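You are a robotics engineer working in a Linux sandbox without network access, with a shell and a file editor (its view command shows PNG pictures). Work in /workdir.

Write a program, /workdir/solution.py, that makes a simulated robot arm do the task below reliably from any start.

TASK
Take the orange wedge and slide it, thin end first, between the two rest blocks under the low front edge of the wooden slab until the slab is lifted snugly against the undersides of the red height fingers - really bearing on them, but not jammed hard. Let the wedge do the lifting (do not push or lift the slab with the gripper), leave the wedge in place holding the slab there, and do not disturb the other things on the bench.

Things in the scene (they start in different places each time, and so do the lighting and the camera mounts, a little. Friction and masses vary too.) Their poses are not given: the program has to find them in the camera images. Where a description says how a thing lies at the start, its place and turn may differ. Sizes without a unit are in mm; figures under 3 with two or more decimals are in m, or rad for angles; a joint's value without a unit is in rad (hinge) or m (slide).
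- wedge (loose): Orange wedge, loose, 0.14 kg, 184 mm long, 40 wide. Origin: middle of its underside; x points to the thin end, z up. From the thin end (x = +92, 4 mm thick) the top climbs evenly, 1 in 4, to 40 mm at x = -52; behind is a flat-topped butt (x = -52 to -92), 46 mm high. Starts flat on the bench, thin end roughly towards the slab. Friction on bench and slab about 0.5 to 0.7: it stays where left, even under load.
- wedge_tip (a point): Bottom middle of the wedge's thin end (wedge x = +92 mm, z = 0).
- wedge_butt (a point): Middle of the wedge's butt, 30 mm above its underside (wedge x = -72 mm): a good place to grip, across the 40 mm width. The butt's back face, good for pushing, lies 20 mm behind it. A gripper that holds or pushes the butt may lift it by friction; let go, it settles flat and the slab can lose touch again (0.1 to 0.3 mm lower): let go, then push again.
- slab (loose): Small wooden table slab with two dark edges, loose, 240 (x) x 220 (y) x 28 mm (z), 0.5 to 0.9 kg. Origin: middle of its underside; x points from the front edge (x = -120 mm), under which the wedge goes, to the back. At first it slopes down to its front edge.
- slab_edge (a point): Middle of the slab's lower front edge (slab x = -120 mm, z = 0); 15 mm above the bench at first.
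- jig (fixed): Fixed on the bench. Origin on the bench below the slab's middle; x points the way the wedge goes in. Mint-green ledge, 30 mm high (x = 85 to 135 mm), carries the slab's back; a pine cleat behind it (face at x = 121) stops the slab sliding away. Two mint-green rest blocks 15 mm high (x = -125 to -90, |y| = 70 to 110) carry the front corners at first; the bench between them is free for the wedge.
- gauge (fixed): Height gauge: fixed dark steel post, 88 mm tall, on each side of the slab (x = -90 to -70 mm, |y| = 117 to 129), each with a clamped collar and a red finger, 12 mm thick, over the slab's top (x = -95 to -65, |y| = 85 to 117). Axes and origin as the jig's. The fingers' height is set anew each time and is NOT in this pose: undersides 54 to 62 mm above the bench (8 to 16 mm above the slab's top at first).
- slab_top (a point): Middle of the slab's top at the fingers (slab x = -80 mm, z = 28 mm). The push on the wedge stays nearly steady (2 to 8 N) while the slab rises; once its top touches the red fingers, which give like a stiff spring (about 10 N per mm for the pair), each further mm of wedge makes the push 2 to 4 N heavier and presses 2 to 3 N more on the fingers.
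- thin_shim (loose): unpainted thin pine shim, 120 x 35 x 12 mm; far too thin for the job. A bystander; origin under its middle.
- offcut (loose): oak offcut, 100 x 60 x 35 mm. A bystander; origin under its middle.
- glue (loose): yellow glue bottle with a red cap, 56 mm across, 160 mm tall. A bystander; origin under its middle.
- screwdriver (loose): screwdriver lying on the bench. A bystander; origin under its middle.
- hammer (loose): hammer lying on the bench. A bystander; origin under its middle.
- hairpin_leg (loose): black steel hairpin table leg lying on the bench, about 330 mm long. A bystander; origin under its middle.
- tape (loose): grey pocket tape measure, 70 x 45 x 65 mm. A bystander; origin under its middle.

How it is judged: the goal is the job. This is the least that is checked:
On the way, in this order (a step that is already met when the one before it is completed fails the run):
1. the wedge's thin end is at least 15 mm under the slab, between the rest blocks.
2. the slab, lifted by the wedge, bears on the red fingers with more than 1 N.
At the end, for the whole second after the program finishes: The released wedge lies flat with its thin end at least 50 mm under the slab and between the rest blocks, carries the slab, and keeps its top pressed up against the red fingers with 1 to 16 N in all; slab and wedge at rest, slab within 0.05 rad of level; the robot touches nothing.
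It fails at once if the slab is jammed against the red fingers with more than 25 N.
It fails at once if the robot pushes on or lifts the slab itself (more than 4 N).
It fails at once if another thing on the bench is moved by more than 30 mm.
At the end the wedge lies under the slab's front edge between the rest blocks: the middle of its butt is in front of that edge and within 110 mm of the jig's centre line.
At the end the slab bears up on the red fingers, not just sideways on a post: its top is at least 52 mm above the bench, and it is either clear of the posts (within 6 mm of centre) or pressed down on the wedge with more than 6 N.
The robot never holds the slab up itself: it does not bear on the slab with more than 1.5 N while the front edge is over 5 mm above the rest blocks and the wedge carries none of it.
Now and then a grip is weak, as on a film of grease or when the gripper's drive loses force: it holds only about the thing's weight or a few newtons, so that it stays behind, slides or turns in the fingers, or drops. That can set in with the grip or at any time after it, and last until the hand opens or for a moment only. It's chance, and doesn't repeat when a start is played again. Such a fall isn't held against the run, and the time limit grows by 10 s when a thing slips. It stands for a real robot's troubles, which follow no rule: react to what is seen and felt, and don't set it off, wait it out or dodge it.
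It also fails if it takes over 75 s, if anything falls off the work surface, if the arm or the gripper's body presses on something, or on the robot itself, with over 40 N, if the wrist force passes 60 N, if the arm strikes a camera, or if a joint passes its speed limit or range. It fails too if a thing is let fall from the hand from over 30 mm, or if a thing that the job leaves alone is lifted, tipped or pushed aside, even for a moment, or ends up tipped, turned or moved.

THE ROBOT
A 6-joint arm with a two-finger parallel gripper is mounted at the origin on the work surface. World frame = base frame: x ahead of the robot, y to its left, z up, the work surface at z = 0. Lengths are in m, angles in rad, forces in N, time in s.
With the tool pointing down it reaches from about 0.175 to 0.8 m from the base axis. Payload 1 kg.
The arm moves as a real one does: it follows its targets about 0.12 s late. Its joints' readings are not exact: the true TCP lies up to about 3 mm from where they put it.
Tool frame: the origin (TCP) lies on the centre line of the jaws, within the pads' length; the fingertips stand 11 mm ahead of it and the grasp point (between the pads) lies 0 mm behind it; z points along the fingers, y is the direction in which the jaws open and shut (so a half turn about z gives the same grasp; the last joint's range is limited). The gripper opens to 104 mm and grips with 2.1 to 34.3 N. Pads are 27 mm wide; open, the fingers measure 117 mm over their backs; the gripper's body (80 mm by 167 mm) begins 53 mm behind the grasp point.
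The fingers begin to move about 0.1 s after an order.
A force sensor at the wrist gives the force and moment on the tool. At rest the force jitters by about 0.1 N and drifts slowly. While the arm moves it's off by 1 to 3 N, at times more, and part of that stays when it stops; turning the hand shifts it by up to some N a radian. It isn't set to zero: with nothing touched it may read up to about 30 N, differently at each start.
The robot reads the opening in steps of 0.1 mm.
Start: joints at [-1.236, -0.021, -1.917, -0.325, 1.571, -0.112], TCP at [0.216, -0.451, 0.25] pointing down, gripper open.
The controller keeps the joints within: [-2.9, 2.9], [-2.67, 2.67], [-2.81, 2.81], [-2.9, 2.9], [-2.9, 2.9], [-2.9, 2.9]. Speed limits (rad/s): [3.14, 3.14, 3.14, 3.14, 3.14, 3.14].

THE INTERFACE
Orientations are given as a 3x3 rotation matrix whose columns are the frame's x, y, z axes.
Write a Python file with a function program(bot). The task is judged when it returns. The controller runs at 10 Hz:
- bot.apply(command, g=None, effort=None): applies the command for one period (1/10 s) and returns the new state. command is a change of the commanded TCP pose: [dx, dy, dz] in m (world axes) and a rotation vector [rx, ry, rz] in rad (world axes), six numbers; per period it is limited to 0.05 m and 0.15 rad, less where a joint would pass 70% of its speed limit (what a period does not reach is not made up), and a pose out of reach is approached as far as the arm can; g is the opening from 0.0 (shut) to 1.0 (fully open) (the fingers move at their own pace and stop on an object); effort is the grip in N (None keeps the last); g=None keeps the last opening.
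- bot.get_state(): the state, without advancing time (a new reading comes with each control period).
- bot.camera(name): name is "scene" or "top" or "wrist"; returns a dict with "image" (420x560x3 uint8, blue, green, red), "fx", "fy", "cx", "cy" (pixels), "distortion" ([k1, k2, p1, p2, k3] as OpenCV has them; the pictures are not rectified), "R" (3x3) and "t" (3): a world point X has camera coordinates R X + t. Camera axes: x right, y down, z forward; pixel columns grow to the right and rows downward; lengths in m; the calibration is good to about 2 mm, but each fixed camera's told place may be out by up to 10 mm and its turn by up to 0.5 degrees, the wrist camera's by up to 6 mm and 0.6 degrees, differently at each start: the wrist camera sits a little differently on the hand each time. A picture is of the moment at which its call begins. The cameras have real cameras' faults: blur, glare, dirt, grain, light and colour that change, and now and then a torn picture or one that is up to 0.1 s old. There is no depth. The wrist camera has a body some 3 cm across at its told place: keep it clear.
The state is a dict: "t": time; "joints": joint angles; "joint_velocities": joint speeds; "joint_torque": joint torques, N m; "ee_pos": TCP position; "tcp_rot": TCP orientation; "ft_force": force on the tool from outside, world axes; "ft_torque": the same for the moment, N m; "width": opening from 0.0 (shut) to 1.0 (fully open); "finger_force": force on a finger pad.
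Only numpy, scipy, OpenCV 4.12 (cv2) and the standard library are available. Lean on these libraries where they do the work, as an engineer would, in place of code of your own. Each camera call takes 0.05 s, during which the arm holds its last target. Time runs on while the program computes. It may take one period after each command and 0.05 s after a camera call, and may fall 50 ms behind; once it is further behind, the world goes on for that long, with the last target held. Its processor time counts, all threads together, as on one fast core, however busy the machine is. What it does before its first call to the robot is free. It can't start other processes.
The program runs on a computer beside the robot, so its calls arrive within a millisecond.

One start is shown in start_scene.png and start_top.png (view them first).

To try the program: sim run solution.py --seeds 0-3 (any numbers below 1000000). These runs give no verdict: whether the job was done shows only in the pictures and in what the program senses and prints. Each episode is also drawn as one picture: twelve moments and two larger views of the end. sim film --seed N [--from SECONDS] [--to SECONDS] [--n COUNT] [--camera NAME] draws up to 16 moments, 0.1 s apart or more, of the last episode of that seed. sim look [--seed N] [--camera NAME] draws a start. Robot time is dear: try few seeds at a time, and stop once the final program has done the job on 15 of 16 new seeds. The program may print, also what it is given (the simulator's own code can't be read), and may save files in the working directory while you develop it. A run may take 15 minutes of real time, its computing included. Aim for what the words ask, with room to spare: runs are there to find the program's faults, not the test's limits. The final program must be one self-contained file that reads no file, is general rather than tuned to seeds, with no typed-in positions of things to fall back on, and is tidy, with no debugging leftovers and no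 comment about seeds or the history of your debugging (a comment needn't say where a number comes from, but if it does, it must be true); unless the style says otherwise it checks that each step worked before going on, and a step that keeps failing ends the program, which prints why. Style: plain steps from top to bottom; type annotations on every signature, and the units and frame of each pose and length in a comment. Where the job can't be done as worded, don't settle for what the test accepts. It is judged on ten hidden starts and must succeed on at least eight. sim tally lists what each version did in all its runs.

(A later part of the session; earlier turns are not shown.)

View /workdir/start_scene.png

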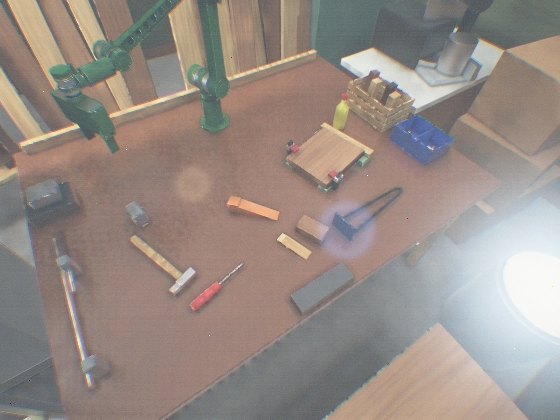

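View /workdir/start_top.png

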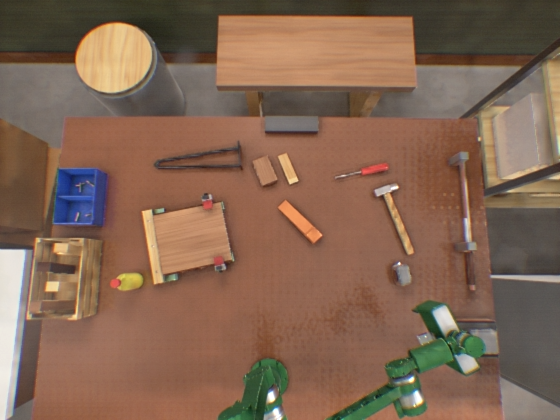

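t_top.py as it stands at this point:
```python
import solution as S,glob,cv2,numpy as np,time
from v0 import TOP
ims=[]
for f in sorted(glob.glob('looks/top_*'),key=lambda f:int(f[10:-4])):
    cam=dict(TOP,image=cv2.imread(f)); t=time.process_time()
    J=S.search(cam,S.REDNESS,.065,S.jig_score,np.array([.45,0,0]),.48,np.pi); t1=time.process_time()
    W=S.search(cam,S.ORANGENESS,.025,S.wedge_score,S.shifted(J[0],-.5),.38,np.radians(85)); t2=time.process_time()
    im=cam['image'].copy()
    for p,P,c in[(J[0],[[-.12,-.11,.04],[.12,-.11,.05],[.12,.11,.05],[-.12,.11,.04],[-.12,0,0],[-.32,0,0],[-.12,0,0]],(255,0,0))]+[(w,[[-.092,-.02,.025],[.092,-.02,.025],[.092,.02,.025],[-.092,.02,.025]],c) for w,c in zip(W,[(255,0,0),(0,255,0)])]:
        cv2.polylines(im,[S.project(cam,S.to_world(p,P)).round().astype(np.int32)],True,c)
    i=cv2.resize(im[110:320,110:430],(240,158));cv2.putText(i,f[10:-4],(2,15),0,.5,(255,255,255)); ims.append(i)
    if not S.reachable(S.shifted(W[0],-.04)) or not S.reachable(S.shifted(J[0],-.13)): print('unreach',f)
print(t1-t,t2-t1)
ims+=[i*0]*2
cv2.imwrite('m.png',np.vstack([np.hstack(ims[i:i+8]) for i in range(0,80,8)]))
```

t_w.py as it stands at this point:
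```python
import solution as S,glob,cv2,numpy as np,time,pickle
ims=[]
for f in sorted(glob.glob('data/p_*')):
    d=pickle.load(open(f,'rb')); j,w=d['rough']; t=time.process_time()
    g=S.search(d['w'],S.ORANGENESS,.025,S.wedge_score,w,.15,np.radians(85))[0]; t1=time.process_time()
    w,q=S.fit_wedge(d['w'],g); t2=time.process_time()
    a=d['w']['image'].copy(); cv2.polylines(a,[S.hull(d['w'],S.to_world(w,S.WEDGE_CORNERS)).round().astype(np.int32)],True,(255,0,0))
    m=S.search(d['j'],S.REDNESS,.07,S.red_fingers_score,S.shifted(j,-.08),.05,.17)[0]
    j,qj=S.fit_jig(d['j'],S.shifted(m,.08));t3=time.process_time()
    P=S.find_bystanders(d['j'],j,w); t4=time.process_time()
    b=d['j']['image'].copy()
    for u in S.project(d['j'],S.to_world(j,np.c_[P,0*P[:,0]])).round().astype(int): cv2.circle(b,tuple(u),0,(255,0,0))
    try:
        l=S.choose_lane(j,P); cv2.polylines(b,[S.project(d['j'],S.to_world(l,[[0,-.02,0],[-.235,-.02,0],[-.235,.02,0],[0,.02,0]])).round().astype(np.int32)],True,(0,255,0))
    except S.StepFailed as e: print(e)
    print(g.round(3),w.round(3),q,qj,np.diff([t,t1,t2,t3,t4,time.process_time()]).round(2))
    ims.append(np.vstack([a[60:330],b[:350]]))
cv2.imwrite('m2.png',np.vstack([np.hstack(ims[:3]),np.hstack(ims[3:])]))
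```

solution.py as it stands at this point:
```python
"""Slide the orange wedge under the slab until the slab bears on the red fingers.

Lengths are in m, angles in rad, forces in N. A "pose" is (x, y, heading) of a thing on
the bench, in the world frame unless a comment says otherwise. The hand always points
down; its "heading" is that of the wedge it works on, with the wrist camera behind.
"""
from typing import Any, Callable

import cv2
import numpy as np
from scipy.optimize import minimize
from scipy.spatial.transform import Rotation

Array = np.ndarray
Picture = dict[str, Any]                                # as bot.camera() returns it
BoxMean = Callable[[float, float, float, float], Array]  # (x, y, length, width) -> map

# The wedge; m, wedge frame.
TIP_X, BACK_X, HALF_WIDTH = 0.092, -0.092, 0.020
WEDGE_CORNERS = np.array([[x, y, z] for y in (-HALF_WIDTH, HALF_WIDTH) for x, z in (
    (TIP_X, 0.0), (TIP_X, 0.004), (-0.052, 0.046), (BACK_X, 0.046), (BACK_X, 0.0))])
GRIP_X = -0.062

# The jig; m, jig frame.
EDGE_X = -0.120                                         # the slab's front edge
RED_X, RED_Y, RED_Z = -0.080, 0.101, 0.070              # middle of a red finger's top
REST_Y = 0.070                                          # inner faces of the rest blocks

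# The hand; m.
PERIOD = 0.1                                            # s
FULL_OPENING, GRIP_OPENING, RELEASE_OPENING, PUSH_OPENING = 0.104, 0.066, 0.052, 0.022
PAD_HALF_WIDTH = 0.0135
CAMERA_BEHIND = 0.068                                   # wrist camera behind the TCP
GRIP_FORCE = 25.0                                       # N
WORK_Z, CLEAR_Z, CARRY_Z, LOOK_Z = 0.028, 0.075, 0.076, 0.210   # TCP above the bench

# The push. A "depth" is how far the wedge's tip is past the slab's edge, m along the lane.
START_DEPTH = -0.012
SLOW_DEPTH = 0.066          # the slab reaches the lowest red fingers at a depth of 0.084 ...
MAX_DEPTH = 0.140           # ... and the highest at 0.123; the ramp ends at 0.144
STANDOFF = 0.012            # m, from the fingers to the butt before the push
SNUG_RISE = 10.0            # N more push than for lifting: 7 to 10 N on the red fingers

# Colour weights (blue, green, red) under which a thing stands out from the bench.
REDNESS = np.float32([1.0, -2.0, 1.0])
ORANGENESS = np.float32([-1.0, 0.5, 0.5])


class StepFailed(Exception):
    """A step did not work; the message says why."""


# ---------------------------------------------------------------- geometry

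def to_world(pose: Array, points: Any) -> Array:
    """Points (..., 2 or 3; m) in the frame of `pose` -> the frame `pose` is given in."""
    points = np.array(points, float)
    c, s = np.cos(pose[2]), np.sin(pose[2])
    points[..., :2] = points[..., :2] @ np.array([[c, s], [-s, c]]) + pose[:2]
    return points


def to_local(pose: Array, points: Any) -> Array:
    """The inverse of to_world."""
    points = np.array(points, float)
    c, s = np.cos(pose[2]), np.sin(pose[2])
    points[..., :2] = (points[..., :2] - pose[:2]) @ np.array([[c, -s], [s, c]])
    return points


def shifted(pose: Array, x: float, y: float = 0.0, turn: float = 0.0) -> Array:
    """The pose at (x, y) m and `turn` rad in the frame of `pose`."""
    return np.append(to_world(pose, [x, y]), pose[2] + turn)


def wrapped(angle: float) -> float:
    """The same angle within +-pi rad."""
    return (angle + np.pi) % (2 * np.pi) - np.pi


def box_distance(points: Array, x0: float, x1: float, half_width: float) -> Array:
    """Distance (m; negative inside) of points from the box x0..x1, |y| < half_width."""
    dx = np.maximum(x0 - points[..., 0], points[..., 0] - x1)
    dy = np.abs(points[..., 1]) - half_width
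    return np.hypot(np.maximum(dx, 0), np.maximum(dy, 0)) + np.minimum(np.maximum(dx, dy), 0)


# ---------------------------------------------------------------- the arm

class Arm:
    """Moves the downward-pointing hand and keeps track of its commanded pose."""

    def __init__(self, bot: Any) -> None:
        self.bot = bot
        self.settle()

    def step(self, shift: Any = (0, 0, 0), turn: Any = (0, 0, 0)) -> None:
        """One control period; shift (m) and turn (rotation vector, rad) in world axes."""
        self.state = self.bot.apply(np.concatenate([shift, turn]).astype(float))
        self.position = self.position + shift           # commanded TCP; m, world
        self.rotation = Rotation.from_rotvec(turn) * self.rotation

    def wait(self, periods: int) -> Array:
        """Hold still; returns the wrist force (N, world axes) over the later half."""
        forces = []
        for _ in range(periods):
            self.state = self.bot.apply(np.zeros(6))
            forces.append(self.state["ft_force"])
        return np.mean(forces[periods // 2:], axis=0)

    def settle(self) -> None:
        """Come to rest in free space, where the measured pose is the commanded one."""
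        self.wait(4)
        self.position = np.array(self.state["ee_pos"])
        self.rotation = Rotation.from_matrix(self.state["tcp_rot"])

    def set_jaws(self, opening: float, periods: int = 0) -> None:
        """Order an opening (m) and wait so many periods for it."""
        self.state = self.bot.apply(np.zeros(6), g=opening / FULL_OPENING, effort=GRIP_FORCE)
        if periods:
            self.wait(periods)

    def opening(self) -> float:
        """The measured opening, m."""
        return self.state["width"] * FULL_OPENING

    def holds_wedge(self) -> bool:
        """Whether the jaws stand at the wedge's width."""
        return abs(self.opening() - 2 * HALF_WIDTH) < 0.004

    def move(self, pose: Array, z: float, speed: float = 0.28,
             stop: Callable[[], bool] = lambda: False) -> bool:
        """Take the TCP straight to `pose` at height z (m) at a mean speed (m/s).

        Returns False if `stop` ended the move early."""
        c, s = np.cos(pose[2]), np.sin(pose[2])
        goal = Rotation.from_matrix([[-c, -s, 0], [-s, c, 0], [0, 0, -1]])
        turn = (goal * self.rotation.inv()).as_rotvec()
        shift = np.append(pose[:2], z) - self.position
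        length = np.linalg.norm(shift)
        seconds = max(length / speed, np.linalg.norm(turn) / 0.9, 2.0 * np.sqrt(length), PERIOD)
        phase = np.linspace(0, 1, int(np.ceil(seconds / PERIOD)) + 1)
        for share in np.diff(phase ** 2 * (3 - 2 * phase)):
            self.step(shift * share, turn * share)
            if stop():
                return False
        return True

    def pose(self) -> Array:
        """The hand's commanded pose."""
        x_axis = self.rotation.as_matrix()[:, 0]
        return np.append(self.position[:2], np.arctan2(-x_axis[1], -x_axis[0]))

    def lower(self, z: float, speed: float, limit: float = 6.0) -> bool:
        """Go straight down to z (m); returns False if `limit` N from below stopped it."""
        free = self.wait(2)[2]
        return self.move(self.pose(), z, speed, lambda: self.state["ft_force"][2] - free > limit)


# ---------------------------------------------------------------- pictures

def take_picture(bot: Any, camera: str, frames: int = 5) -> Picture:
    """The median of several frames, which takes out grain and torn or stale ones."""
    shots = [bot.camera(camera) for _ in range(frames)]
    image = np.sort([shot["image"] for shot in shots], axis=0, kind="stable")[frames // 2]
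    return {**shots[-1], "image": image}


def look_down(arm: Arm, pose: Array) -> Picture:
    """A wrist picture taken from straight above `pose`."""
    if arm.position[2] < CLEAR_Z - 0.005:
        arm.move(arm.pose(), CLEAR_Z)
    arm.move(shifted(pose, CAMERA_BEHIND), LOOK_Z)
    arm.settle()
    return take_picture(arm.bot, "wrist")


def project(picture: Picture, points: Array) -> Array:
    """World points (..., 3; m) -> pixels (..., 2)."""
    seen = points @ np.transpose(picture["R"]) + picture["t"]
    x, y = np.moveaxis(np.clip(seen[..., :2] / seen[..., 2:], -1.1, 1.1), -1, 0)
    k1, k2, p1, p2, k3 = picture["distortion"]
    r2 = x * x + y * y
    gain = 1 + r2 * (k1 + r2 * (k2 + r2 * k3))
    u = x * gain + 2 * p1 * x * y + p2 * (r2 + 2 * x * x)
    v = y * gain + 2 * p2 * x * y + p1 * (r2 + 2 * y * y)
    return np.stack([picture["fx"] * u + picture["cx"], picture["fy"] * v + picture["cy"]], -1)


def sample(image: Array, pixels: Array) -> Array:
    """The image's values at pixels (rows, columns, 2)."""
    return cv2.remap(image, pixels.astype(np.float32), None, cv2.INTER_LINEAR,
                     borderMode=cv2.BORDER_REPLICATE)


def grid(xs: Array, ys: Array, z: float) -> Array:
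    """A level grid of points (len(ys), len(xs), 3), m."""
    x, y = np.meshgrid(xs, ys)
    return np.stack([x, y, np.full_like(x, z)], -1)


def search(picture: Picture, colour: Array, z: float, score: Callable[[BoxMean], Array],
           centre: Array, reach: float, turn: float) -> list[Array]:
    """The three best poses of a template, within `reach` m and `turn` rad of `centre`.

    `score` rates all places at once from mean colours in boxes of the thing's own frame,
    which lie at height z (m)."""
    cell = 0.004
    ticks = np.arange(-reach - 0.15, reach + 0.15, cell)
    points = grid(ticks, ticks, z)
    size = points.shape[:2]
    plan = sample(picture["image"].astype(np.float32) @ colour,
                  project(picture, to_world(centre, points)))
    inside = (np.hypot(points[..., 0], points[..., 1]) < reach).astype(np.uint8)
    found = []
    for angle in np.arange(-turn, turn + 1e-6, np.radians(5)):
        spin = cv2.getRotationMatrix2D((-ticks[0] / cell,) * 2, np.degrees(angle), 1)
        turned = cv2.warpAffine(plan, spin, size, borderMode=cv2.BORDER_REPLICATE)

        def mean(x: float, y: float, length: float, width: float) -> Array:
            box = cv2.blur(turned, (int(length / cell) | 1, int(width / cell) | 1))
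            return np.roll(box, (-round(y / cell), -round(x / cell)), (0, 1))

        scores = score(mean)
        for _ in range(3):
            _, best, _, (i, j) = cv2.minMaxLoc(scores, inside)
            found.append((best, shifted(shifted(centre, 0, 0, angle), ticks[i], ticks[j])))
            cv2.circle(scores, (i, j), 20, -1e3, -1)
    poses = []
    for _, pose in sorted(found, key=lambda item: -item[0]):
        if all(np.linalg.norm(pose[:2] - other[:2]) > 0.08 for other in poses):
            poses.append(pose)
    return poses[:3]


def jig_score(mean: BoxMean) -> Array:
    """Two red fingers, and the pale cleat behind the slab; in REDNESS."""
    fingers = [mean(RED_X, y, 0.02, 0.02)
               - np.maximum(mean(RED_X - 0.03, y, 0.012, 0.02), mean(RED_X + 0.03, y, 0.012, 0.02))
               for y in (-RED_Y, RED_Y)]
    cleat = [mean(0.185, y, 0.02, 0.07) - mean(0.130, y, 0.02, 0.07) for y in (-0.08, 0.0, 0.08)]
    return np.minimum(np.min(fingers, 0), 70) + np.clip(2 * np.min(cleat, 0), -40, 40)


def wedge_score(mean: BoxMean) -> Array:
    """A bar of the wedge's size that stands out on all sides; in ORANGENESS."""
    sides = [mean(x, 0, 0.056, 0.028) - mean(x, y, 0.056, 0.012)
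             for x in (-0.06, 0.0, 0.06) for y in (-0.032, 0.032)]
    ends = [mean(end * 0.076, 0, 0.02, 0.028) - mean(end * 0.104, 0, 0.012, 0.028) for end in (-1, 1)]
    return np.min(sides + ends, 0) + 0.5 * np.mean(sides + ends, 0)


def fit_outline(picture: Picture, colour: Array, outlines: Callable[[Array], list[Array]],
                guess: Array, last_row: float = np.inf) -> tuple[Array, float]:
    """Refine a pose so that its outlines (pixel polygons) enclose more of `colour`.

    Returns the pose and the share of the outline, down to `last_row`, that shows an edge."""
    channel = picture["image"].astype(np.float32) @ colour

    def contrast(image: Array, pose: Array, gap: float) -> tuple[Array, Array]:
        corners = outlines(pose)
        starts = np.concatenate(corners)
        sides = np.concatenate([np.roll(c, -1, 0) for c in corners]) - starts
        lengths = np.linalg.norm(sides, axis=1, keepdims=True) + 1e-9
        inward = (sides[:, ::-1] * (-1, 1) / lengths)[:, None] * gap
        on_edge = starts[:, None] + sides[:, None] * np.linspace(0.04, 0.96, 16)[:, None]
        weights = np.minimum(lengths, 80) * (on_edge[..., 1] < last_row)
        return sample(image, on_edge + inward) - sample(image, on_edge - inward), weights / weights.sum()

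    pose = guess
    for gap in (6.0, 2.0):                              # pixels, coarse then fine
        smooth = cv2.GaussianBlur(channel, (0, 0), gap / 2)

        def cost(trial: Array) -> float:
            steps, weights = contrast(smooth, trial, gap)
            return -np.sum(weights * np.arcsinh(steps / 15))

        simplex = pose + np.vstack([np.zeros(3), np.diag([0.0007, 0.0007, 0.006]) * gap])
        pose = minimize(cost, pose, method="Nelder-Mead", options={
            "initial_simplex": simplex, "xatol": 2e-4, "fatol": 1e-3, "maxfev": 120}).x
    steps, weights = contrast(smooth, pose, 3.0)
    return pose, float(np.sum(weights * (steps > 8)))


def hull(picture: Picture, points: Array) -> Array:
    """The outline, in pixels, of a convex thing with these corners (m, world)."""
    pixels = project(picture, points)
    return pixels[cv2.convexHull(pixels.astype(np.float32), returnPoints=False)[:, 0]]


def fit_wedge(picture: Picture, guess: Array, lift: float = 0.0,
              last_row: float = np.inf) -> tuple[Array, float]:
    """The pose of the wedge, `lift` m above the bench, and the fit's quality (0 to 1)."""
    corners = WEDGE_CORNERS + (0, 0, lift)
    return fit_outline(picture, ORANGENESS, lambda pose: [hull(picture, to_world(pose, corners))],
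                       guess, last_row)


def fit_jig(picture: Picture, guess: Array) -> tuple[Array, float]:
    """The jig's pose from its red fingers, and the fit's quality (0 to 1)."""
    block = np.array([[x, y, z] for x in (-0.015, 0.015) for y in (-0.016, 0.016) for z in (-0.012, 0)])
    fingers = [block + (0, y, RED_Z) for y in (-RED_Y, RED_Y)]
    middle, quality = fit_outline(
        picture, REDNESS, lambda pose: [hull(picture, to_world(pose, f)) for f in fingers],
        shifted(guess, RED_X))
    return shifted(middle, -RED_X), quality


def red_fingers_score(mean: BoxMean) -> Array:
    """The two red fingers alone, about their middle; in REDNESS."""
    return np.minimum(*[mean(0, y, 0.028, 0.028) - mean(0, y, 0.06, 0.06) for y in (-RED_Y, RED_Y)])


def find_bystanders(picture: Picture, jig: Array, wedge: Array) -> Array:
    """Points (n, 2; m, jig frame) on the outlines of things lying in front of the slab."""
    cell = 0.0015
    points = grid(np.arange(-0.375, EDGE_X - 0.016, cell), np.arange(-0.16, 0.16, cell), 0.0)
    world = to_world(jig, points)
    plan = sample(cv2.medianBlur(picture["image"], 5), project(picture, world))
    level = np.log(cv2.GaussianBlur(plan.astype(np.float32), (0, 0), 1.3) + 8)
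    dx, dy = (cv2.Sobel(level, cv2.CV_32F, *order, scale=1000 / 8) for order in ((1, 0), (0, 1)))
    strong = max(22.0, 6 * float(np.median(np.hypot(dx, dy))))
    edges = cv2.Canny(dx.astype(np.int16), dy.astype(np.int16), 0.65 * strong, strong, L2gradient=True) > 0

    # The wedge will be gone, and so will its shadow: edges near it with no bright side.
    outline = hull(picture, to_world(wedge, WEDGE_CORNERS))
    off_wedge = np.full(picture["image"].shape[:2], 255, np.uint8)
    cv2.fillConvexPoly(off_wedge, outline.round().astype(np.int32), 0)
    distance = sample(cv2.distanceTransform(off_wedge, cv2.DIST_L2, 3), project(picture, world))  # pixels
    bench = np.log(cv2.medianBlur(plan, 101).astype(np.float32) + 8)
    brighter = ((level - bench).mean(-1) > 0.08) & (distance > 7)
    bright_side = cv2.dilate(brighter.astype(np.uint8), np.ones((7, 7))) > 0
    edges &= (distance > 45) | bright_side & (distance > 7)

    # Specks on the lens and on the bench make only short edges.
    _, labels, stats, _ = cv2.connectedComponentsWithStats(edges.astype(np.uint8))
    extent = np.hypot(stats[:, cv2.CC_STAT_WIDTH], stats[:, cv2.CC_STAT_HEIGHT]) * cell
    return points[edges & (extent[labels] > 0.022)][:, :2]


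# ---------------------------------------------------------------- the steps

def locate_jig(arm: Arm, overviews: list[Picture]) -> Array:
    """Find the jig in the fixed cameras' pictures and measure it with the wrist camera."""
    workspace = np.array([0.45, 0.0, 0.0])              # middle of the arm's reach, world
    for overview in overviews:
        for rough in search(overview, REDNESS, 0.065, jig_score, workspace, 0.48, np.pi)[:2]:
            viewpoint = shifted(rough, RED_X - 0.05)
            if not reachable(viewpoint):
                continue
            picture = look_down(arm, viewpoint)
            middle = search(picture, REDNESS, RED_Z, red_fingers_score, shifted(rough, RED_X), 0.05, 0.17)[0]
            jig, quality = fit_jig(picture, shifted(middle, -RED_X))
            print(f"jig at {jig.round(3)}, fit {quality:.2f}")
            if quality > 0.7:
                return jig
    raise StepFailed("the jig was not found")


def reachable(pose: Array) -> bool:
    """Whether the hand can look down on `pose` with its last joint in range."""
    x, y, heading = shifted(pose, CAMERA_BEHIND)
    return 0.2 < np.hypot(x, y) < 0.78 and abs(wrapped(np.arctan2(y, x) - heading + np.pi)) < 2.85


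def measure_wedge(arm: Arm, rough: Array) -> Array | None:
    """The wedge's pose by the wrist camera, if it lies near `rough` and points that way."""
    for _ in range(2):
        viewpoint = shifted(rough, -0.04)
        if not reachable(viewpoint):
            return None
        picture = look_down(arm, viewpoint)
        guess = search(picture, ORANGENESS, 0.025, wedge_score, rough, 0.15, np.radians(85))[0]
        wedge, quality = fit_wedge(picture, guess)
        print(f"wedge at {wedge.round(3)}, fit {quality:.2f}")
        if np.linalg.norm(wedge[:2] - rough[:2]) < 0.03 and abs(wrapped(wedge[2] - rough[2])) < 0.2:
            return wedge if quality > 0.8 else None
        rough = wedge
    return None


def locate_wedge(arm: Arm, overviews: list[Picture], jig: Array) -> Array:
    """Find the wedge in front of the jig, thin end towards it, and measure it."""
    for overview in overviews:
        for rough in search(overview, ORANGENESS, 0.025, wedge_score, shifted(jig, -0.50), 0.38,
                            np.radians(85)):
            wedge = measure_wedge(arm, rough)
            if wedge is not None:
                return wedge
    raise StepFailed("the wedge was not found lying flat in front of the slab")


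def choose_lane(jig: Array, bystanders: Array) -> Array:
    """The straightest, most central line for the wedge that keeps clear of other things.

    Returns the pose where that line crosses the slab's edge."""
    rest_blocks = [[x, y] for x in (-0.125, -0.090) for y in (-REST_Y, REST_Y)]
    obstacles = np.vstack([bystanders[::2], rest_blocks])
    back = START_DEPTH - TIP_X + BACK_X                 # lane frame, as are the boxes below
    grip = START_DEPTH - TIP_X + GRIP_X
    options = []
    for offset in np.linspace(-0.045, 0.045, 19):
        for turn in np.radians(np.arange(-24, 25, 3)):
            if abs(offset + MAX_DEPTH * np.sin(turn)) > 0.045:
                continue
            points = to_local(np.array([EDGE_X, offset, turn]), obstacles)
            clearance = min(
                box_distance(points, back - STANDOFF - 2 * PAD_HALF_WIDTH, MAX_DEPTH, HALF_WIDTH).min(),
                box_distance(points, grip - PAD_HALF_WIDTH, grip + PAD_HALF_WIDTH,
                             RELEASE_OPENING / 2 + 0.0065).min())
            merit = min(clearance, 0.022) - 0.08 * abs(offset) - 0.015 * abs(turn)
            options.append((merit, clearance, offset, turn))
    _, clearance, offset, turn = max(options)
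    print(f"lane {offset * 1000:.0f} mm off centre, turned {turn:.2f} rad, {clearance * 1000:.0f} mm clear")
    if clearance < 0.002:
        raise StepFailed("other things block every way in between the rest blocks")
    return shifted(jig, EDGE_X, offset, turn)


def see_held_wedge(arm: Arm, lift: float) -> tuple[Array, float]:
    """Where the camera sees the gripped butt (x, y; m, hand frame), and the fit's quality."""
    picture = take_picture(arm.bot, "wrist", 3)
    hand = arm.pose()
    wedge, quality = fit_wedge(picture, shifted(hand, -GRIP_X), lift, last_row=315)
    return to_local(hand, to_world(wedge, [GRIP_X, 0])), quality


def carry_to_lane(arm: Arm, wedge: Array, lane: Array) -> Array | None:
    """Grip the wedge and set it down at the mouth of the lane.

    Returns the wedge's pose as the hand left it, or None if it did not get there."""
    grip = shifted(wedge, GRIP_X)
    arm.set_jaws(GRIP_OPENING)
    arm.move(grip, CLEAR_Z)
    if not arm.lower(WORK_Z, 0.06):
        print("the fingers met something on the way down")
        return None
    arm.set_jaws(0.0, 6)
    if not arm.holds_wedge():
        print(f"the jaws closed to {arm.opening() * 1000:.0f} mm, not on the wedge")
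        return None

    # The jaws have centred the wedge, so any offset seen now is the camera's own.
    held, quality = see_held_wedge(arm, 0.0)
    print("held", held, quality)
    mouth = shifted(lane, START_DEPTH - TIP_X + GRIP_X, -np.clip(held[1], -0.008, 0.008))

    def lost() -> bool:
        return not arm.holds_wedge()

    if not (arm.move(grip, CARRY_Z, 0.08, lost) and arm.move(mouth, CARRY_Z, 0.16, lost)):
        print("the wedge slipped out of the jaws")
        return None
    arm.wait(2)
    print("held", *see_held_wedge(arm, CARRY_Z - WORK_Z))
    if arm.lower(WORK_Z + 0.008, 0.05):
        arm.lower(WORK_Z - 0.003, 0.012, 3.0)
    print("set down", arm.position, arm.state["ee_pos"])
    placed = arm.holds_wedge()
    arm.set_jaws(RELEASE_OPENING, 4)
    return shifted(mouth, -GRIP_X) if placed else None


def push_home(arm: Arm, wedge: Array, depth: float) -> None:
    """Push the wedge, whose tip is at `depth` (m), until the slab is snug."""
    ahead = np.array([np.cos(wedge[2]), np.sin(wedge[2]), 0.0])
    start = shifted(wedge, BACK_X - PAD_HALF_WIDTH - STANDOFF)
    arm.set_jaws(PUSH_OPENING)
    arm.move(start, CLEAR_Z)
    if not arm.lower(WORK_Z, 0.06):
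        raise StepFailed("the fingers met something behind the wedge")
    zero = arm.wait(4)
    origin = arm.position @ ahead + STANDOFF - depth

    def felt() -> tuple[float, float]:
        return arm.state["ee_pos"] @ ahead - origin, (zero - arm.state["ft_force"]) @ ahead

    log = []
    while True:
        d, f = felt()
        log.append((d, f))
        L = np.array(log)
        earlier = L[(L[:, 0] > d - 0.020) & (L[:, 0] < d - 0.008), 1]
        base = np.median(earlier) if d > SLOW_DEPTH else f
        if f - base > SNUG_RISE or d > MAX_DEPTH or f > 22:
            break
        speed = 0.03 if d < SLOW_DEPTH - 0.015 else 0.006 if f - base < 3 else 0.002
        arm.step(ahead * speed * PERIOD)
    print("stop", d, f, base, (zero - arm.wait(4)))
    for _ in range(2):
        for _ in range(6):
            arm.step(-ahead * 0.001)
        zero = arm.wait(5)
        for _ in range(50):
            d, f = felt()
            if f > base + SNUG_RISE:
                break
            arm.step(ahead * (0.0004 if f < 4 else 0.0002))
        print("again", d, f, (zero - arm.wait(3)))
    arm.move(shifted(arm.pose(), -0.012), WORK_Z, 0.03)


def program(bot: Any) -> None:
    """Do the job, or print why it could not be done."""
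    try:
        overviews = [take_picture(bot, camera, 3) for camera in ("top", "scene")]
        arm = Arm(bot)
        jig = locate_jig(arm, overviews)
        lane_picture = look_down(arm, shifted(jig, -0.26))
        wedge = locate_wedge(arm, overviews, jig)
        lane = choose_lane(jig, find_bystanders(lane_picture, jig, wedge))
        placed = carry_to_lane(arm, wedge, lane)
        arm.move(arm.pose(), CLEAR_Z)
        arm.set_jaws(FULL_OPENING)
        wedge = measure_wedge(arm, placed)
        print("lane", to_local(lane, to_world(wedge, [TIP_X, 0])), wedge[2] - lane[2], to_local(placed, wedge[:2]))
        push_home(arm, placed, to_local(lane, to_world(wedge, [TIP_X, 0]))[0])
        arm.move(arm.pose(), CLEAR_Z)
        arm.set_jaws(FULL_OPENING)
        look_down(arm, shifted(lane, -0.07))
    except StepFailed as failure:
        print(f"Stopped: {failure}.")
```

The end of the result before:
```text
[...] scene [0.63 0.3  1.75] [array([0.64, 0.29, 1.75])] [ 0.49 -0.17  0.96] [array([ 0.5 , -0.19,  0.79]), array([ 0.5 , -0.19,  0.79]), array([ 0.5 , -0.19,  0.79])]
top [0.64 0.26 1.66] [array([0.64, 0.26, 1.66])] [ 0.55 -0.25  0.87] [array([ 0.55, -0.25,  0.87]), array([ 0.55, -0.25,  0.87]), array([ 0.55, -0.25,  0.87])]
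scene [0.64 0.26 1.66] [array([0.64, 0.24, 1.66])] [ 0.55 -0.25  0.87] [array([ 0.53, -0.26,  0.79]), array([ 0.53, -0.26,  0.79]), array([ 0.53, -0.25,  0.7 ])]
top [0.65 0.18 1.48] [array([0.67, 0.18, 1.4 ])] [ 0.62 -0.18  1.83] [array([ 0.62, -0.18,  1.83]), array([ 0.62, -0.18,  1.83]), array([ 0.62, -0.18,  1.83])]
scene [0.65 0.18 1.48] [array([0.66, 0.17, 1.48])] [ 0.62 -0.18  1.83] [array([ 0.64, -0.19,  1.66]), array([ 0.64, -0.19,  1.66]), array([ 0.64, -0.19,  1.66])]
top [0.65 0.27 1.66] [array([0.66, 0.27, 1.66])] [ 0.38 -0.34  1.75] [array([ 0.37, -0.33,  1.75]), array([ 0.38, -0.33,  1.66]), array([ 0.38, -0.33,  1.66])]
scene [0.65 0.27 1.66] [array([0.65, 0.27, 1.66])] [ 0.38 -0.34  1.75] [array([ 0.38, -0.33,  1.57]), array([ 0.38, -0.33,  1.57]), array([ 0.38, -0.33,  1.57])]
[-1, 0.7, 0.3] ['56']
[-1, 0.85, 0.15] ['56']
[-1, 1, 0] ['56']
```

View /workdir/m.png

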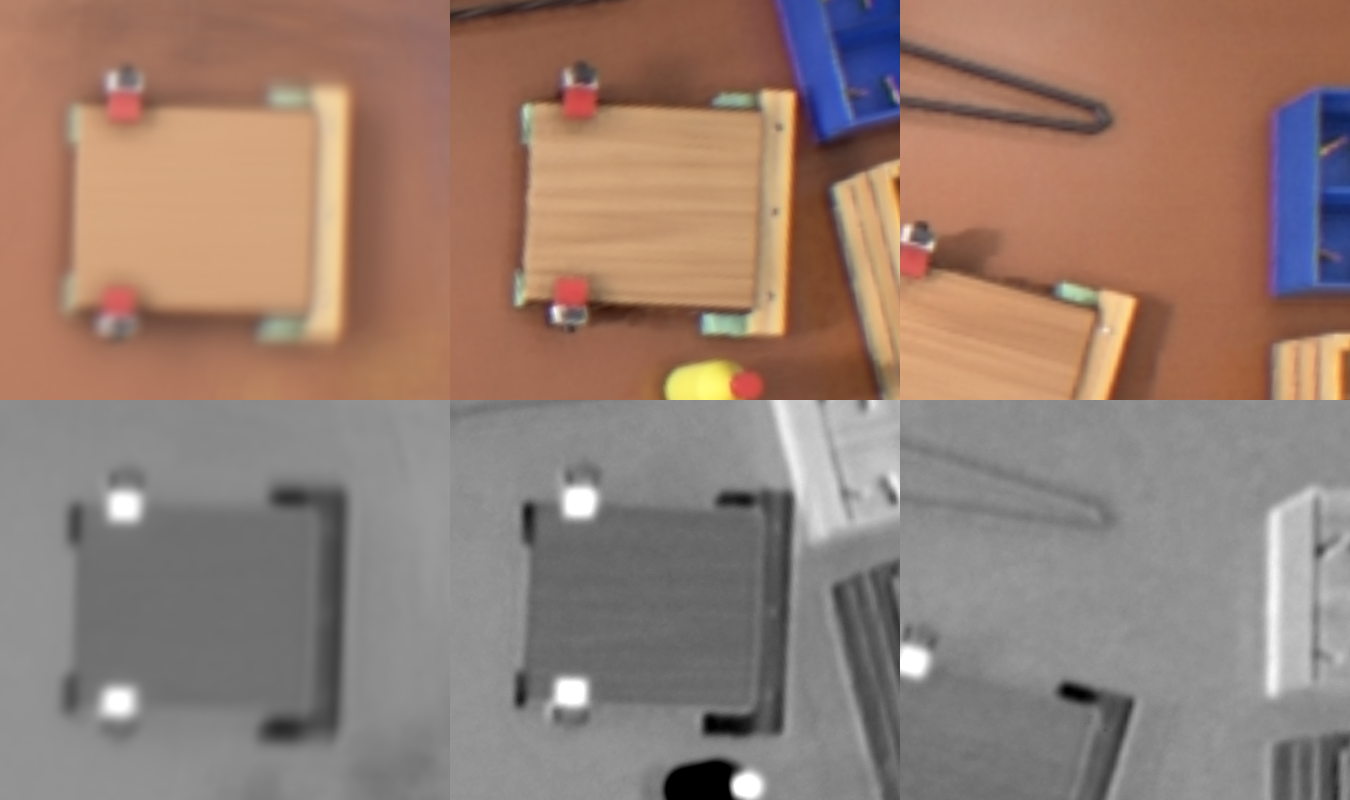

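```bash
cd /workdir; python3 - <<'E'
s=open('solution.py').read()
a=s.index('    cleat = [mean(0.185'); b=s.index('def wedge_score')
s=s[:a]+'''    back = [mean(0.090, -0.120, 0.03, 0.02), mean(0.090, 0.120, 0.03, 0.02),
            mean(0.130, -0.06, 0.02, 0.09), mean(0.130, 0.06, 0.02, 0.09)]
    bench = mean(-0.20, 0, 0.10, 0.26)
    return np.minimum(np.min(fingers, 0), 70) + np.clip(2 * (bench - np.max(back, 0)), -60, 60)


'''+s[b:]
s=s.replace("Two red fingers, and the pale cleat behind the slab; in REDNESS.","Two red fingers, and at the back the mint ledge's ends and the cleat; in REDNESS.")
s=s.replace("[-1.0, 0.5, 0.5]","[-1.0, 0.65, 0.35]")
s=s.replace("reach - 0.15, reach + 0.15","reach - 0.2, reach + 0.2")
s=s.replace('''wedge: Array) -> Array:
    """Points (n, 2; m, jig frame) on the outlines of things lying in front of the slab."""''','''wedge: Array) -> tuple[Array, Array]:
    """Outlines in front of the slab, as points (n, 2; m, jig frame).

    Returns those that are surely of things, and those that may be only of shadows."""''')
a=s.index('    strong = max(22.0'); b=s.index('# ---------------------------------------------------------------- the steps')
s=s[:a]+'''    strong = max(35.0, 5 * float(np.median(np.hypot(dx, dy))))
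    edges = cv2.Canny(dx.astype(np.int16), dy.astype(np.int16), 0.6 * strong, strong, L2gradient=True) > 0

    # The wedge itself will be gone.
    off_wedge = np.full(picture["image"].shape[:2], 255, np.uint8)
    cv2.fillConvexPoly(off_wedge, hull(picture, to_world(wedge, WEDGE_CORNERS)).round().astype(np.int32), 0)
    from_wedge = sample(cv2.distanceTransform(off_wedge, cv2.DIST_L2, 3), pixels)       # pixels
    edges &= from_wedge > 7

    # A thing is brighter than the bench or of another colour; a shadow is only darker.
    ratio = level - np.log(cv2.medianBlur(plan, 101).astype(np.float32) + 8)
    unlike_bench = ((ratio[..., 1:].max(-1) > 0.07) | (np.ptp(ratio, axis=-1) > 0.35)) & (from_wedge > 7)
    solid = cv2.dilate(unlike_bench.astype(np.uint8), np.ones((5, 5))) > 0
    own_shadow = (from_wedge < 45) | (points[..., 0] > EDGE_X - 0.05)      # of the wedge or the slab

    def long_edges(mask: Array) -> Array:
        _, labels, stats, _ = cv2.connectedComponentsWithStats(mask.astype(np.uint8))
        extent = np.hypot(stats[:, cv2.CC_STAT_WIDTH], stats[:, cv2.CC_STAT_HEIGHT]) * cell
        return points[mask & (extent[labels] > 0.022)][:, :2]       # specks make shorter ones

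    return long_edges(edges & solid), long_edges(edges & ~own_shadow)


'''+s[b:]
s=s.replace('''    world = to_world(jig, points)
    plan = sample(cv2.medianBlur(picture["image"], 5), project(picture, world))''','''    pixels = project(picture, to_world(jig, points))
    plan = sample(cv2.medianBlur(picture["image"], 5), pixels)''')
s=s.replace("np.arange(-0.16, 0.16, cell)","np.arange(-0.2, 0.2, cell)")
a=s.index('def choose_lane'); b=s.index('def see_held_wedge')
s=s[:a]+'''def lane_clearance(lane: Array, points: Array) -> float:
    """How far (m) the wedge and the fingers stay from `points`, in the same frame as `lane`."""
    points = to_local(lane, points)
    behind = START_DEPTH - TIP_X + BACK_X - STANDOFF - 2 * PAD_HALF_WIDTH
    grip = START_DEPTH - TIP_X + GRIP_X
    track = box_distance(points, behind, MAX_DEPTH, HALF_WIDTH)
    jaws = box_distance(points, grip - PAD_HALF_WIDTH, grip + PAD_HALF_WIDTH,
                        RELEASE_OPENING / 2 + FINGER_THICKNESS)
    return float(np.minimum(track, jaws).min(initial=1.0))


def choose_lane(jig: Array, things: Array, shadows: Array) -> Array:
    """The straightest, most central line for the wedge that keeps clear of other things.

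    Takes what find_bystanders gives; returns the pose where the line crosses the slab's edge."""
    rest_blocks = [[x, y] for x in (-0.125, -0.090) for y in (-REST_Y, REST_Y)]
    things = np.vstack([things, rest_blocks])
    options = []
    for offset in np.linspace(-0.045, 0.045, 19):
        for turn in np.radians(np.arange(-24, 25, 3)):
            if abs(offset + MAX_DEPTH * np.sin(turn)) > 0.045:      # the tip stays near the middle
                continue
            lane = np.array([EDGE_X, offset, turn])
            clearance = lane_clearance(lane, things)
            merit = (min(clearance, 0.020) + 0.3 * min(lane_clearance(lane, shadows), 0.012)
                     - 0.08 * abs(offset) - 0.015 * abs(turn))
            options.append((merit, clearance, offset, turn))
    _, clearance, offset, turn = max(options)
    print(f"lane {offset * 1000:.0f} mm off centre, turned {turn:.2f} rad, {clearance * 1000:.0f} mm clear")
    if clearance < 0.002:
        raise StepFailed("other things block every way in between the rest blocks")
    return shifted(jig, EDGE_X, offset, turn)


'''+s[b:]
s=s.replace("PAD_HALF_WIDTH = 0.0135","PAD_HALF_WIDTH, FINGER_THICKNESS = 0.0135, 0.0065")
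s=s.replace("choose_lane(jig, find_by","choose_lane(jig, *find_by").replace("shifted(jig, -0.26)","shifted(jig, -0.25)")
open('solution.py','w').write(s)
t=open('t_w.py').read()
t=t.replace("P=S.find","P,Q=S.find").replace("choose_lane(j,P)","choose_lane(j,P,Q)").replace("    for u in S.project","    for P_,c in((Q,(255,255,0)),(P,(255,0,0))):\n      for u in S.project").replace("np.c_[P,0*P[:,0]]","np.c_[P_,0*P_[:,0]]").replace("tuple(u),0,(255,0,0)","tuple(u),0,c")
open('t_w.py','w').write(t)
E
python3 t_top.py; python3 t_w.py; cat solution.py wrap.txt > dev.py; sim run dev.py --seeds 2,3
```

View /workdir/m.png

View /workdir/m2.png

```text
unreach looks/top_56.png
0.27402314899999425 0.19073291400000159
lane 0 mm off centre, turned 0.00 rad, 50 mm clear
[ 0.616 -0.29   1.571] [ 0.617 -0.285  1.501] 0.9980510561342495 0.4692365582711677 [0.05 0.02 0.03 0.02 0.01]
lane 0 mm off centre, turned 0.00 rad, 50 mm clear
[ 0.461 -0.323  1.484] [ 0.464 -0.316  1.458] 1.0000000000000002 0.9499932664016403 [0.05 0.02 0.02 0.02 0.01]
lane 20 mm off centre, turned -0.42 rad, 20 mm clear
[ 0.504 -0.184  0.96 ] [ 0.505 -0.182  0.946] 1.0 0.7726225365365036 [0.04 0.02 0.02 0.02 0.02]
lane 15 mm off centre, turned 0.00 rad, 20 mm clear
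[ 0.537 -0.25   0.873] [ 0.536 -0.246  0.87 ] 0.9999999999999998 0.7328280231818877 [0.04 0.01 0.02 0.02 0.02]
lane -40 mm off centre, turned 0.05 rad, 8 mm clear
[ 0.631 -0.183  1.833] [ 0.634 -0.179  1.786] 1.0 0.9617279342701264 [0.05 0.02 0.02 0.02 0.02]
lane 20 mm off centre, turned -0.21 rad, 20 mm clear
[ 0.386 -0.337  1.745] [ 0.384 -0.332  1.716] 1.0 0.7452493414322471 [0.05 0.01 0.02 0.02 0.02]
seed 2: ran (53.08 s, 0.63 s of it while the program computed)
  peaks (forces smoothed over 0.04 s; joint_speed as a share of its limit): {'wrist_N': 21.34, 'joint_speed': 0.52}
  printed:
    jig at [0.453 0.274 1.309], fit 0.84
    wedge at [ 0.535 -0.307  1.907], fit 1.00
    lane -35 mm off centre, turned 0.42 rad, 10 mm clear
    held [-0.00021825  0.00162217] 0.9999999999999998
    held [-0.00076405  0.0019099 ] 1.0
    set down [ 0.48369856 -0.01441699  0.026144  ] [ 0.48471447 -0.01481925  0.02864639]
    wedge at [0.474 0.047 1.722], fit 1.00
    lane [-0.0113148  -0.00199596] -0.005748158573049222 [0.00068672 0.00015504]
    stop 0.09534892518205473 13.232168538256648 2.7983477982334395 [-0.19199439 12.80738635 -0.06736352]
    again 0.09838384966688292 9.905895166944044 [-1.51426745 10.63533759  0.29893188]
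    again 0.10091830117661373 10.515673083765767 [-1.47607933 10.08381641  0.62123498]
    data/r_127888.pkl
seed 3: ran (53.53 s, 0.57 s of it while the program computed)
  peaks (forces smoothed over 0.04 s; joint_speed as a share of its limit): {'wrist_N': 22.83, 'joint_speed': 0.48}
  printed:
    jig at [0.53  0.218 1.609], fit 1.00
    wedge at [ 0.5   -0.104  1.268], fit 1.00
    lane 0 mm off centre, turned 0.00 rad, 50 mm clear
    held [-0.000595    0.00127954] 0.9824858938631996
    held [-0.00071981  0.00103413] 0.9999999999999999
    set down [ 0.54180607 -0.06784115  0.026144  ] [ 0.54223005 -0.06767854  0.02796728]
    wedge at [ 0.541 -0.005  1.613], fit 1.00
    lane [-0.01143536 -0.00219925] 0.0041256273518988085 [ 0.00056542 -0.00129926]
    stop 0.11860876082035876 13.792182992527367 3.7494064648008107 [-0.29923539 14.04314845  0.25253923]
    again 0.12098274257071542 9.920070794096812 [-0.42479404  9.94944629 -0.55967516]
    again 0.12333131186875312 9.741884323355476 [-2.3249466   9.58328705  0.72103374]
    data/r_2189971.pkl
seed 2 drawn, picture: /workdir/pics/film_9_2.png
seed 3 drawn, picture: /workdir/pics/film_9_3.png
2 run
```

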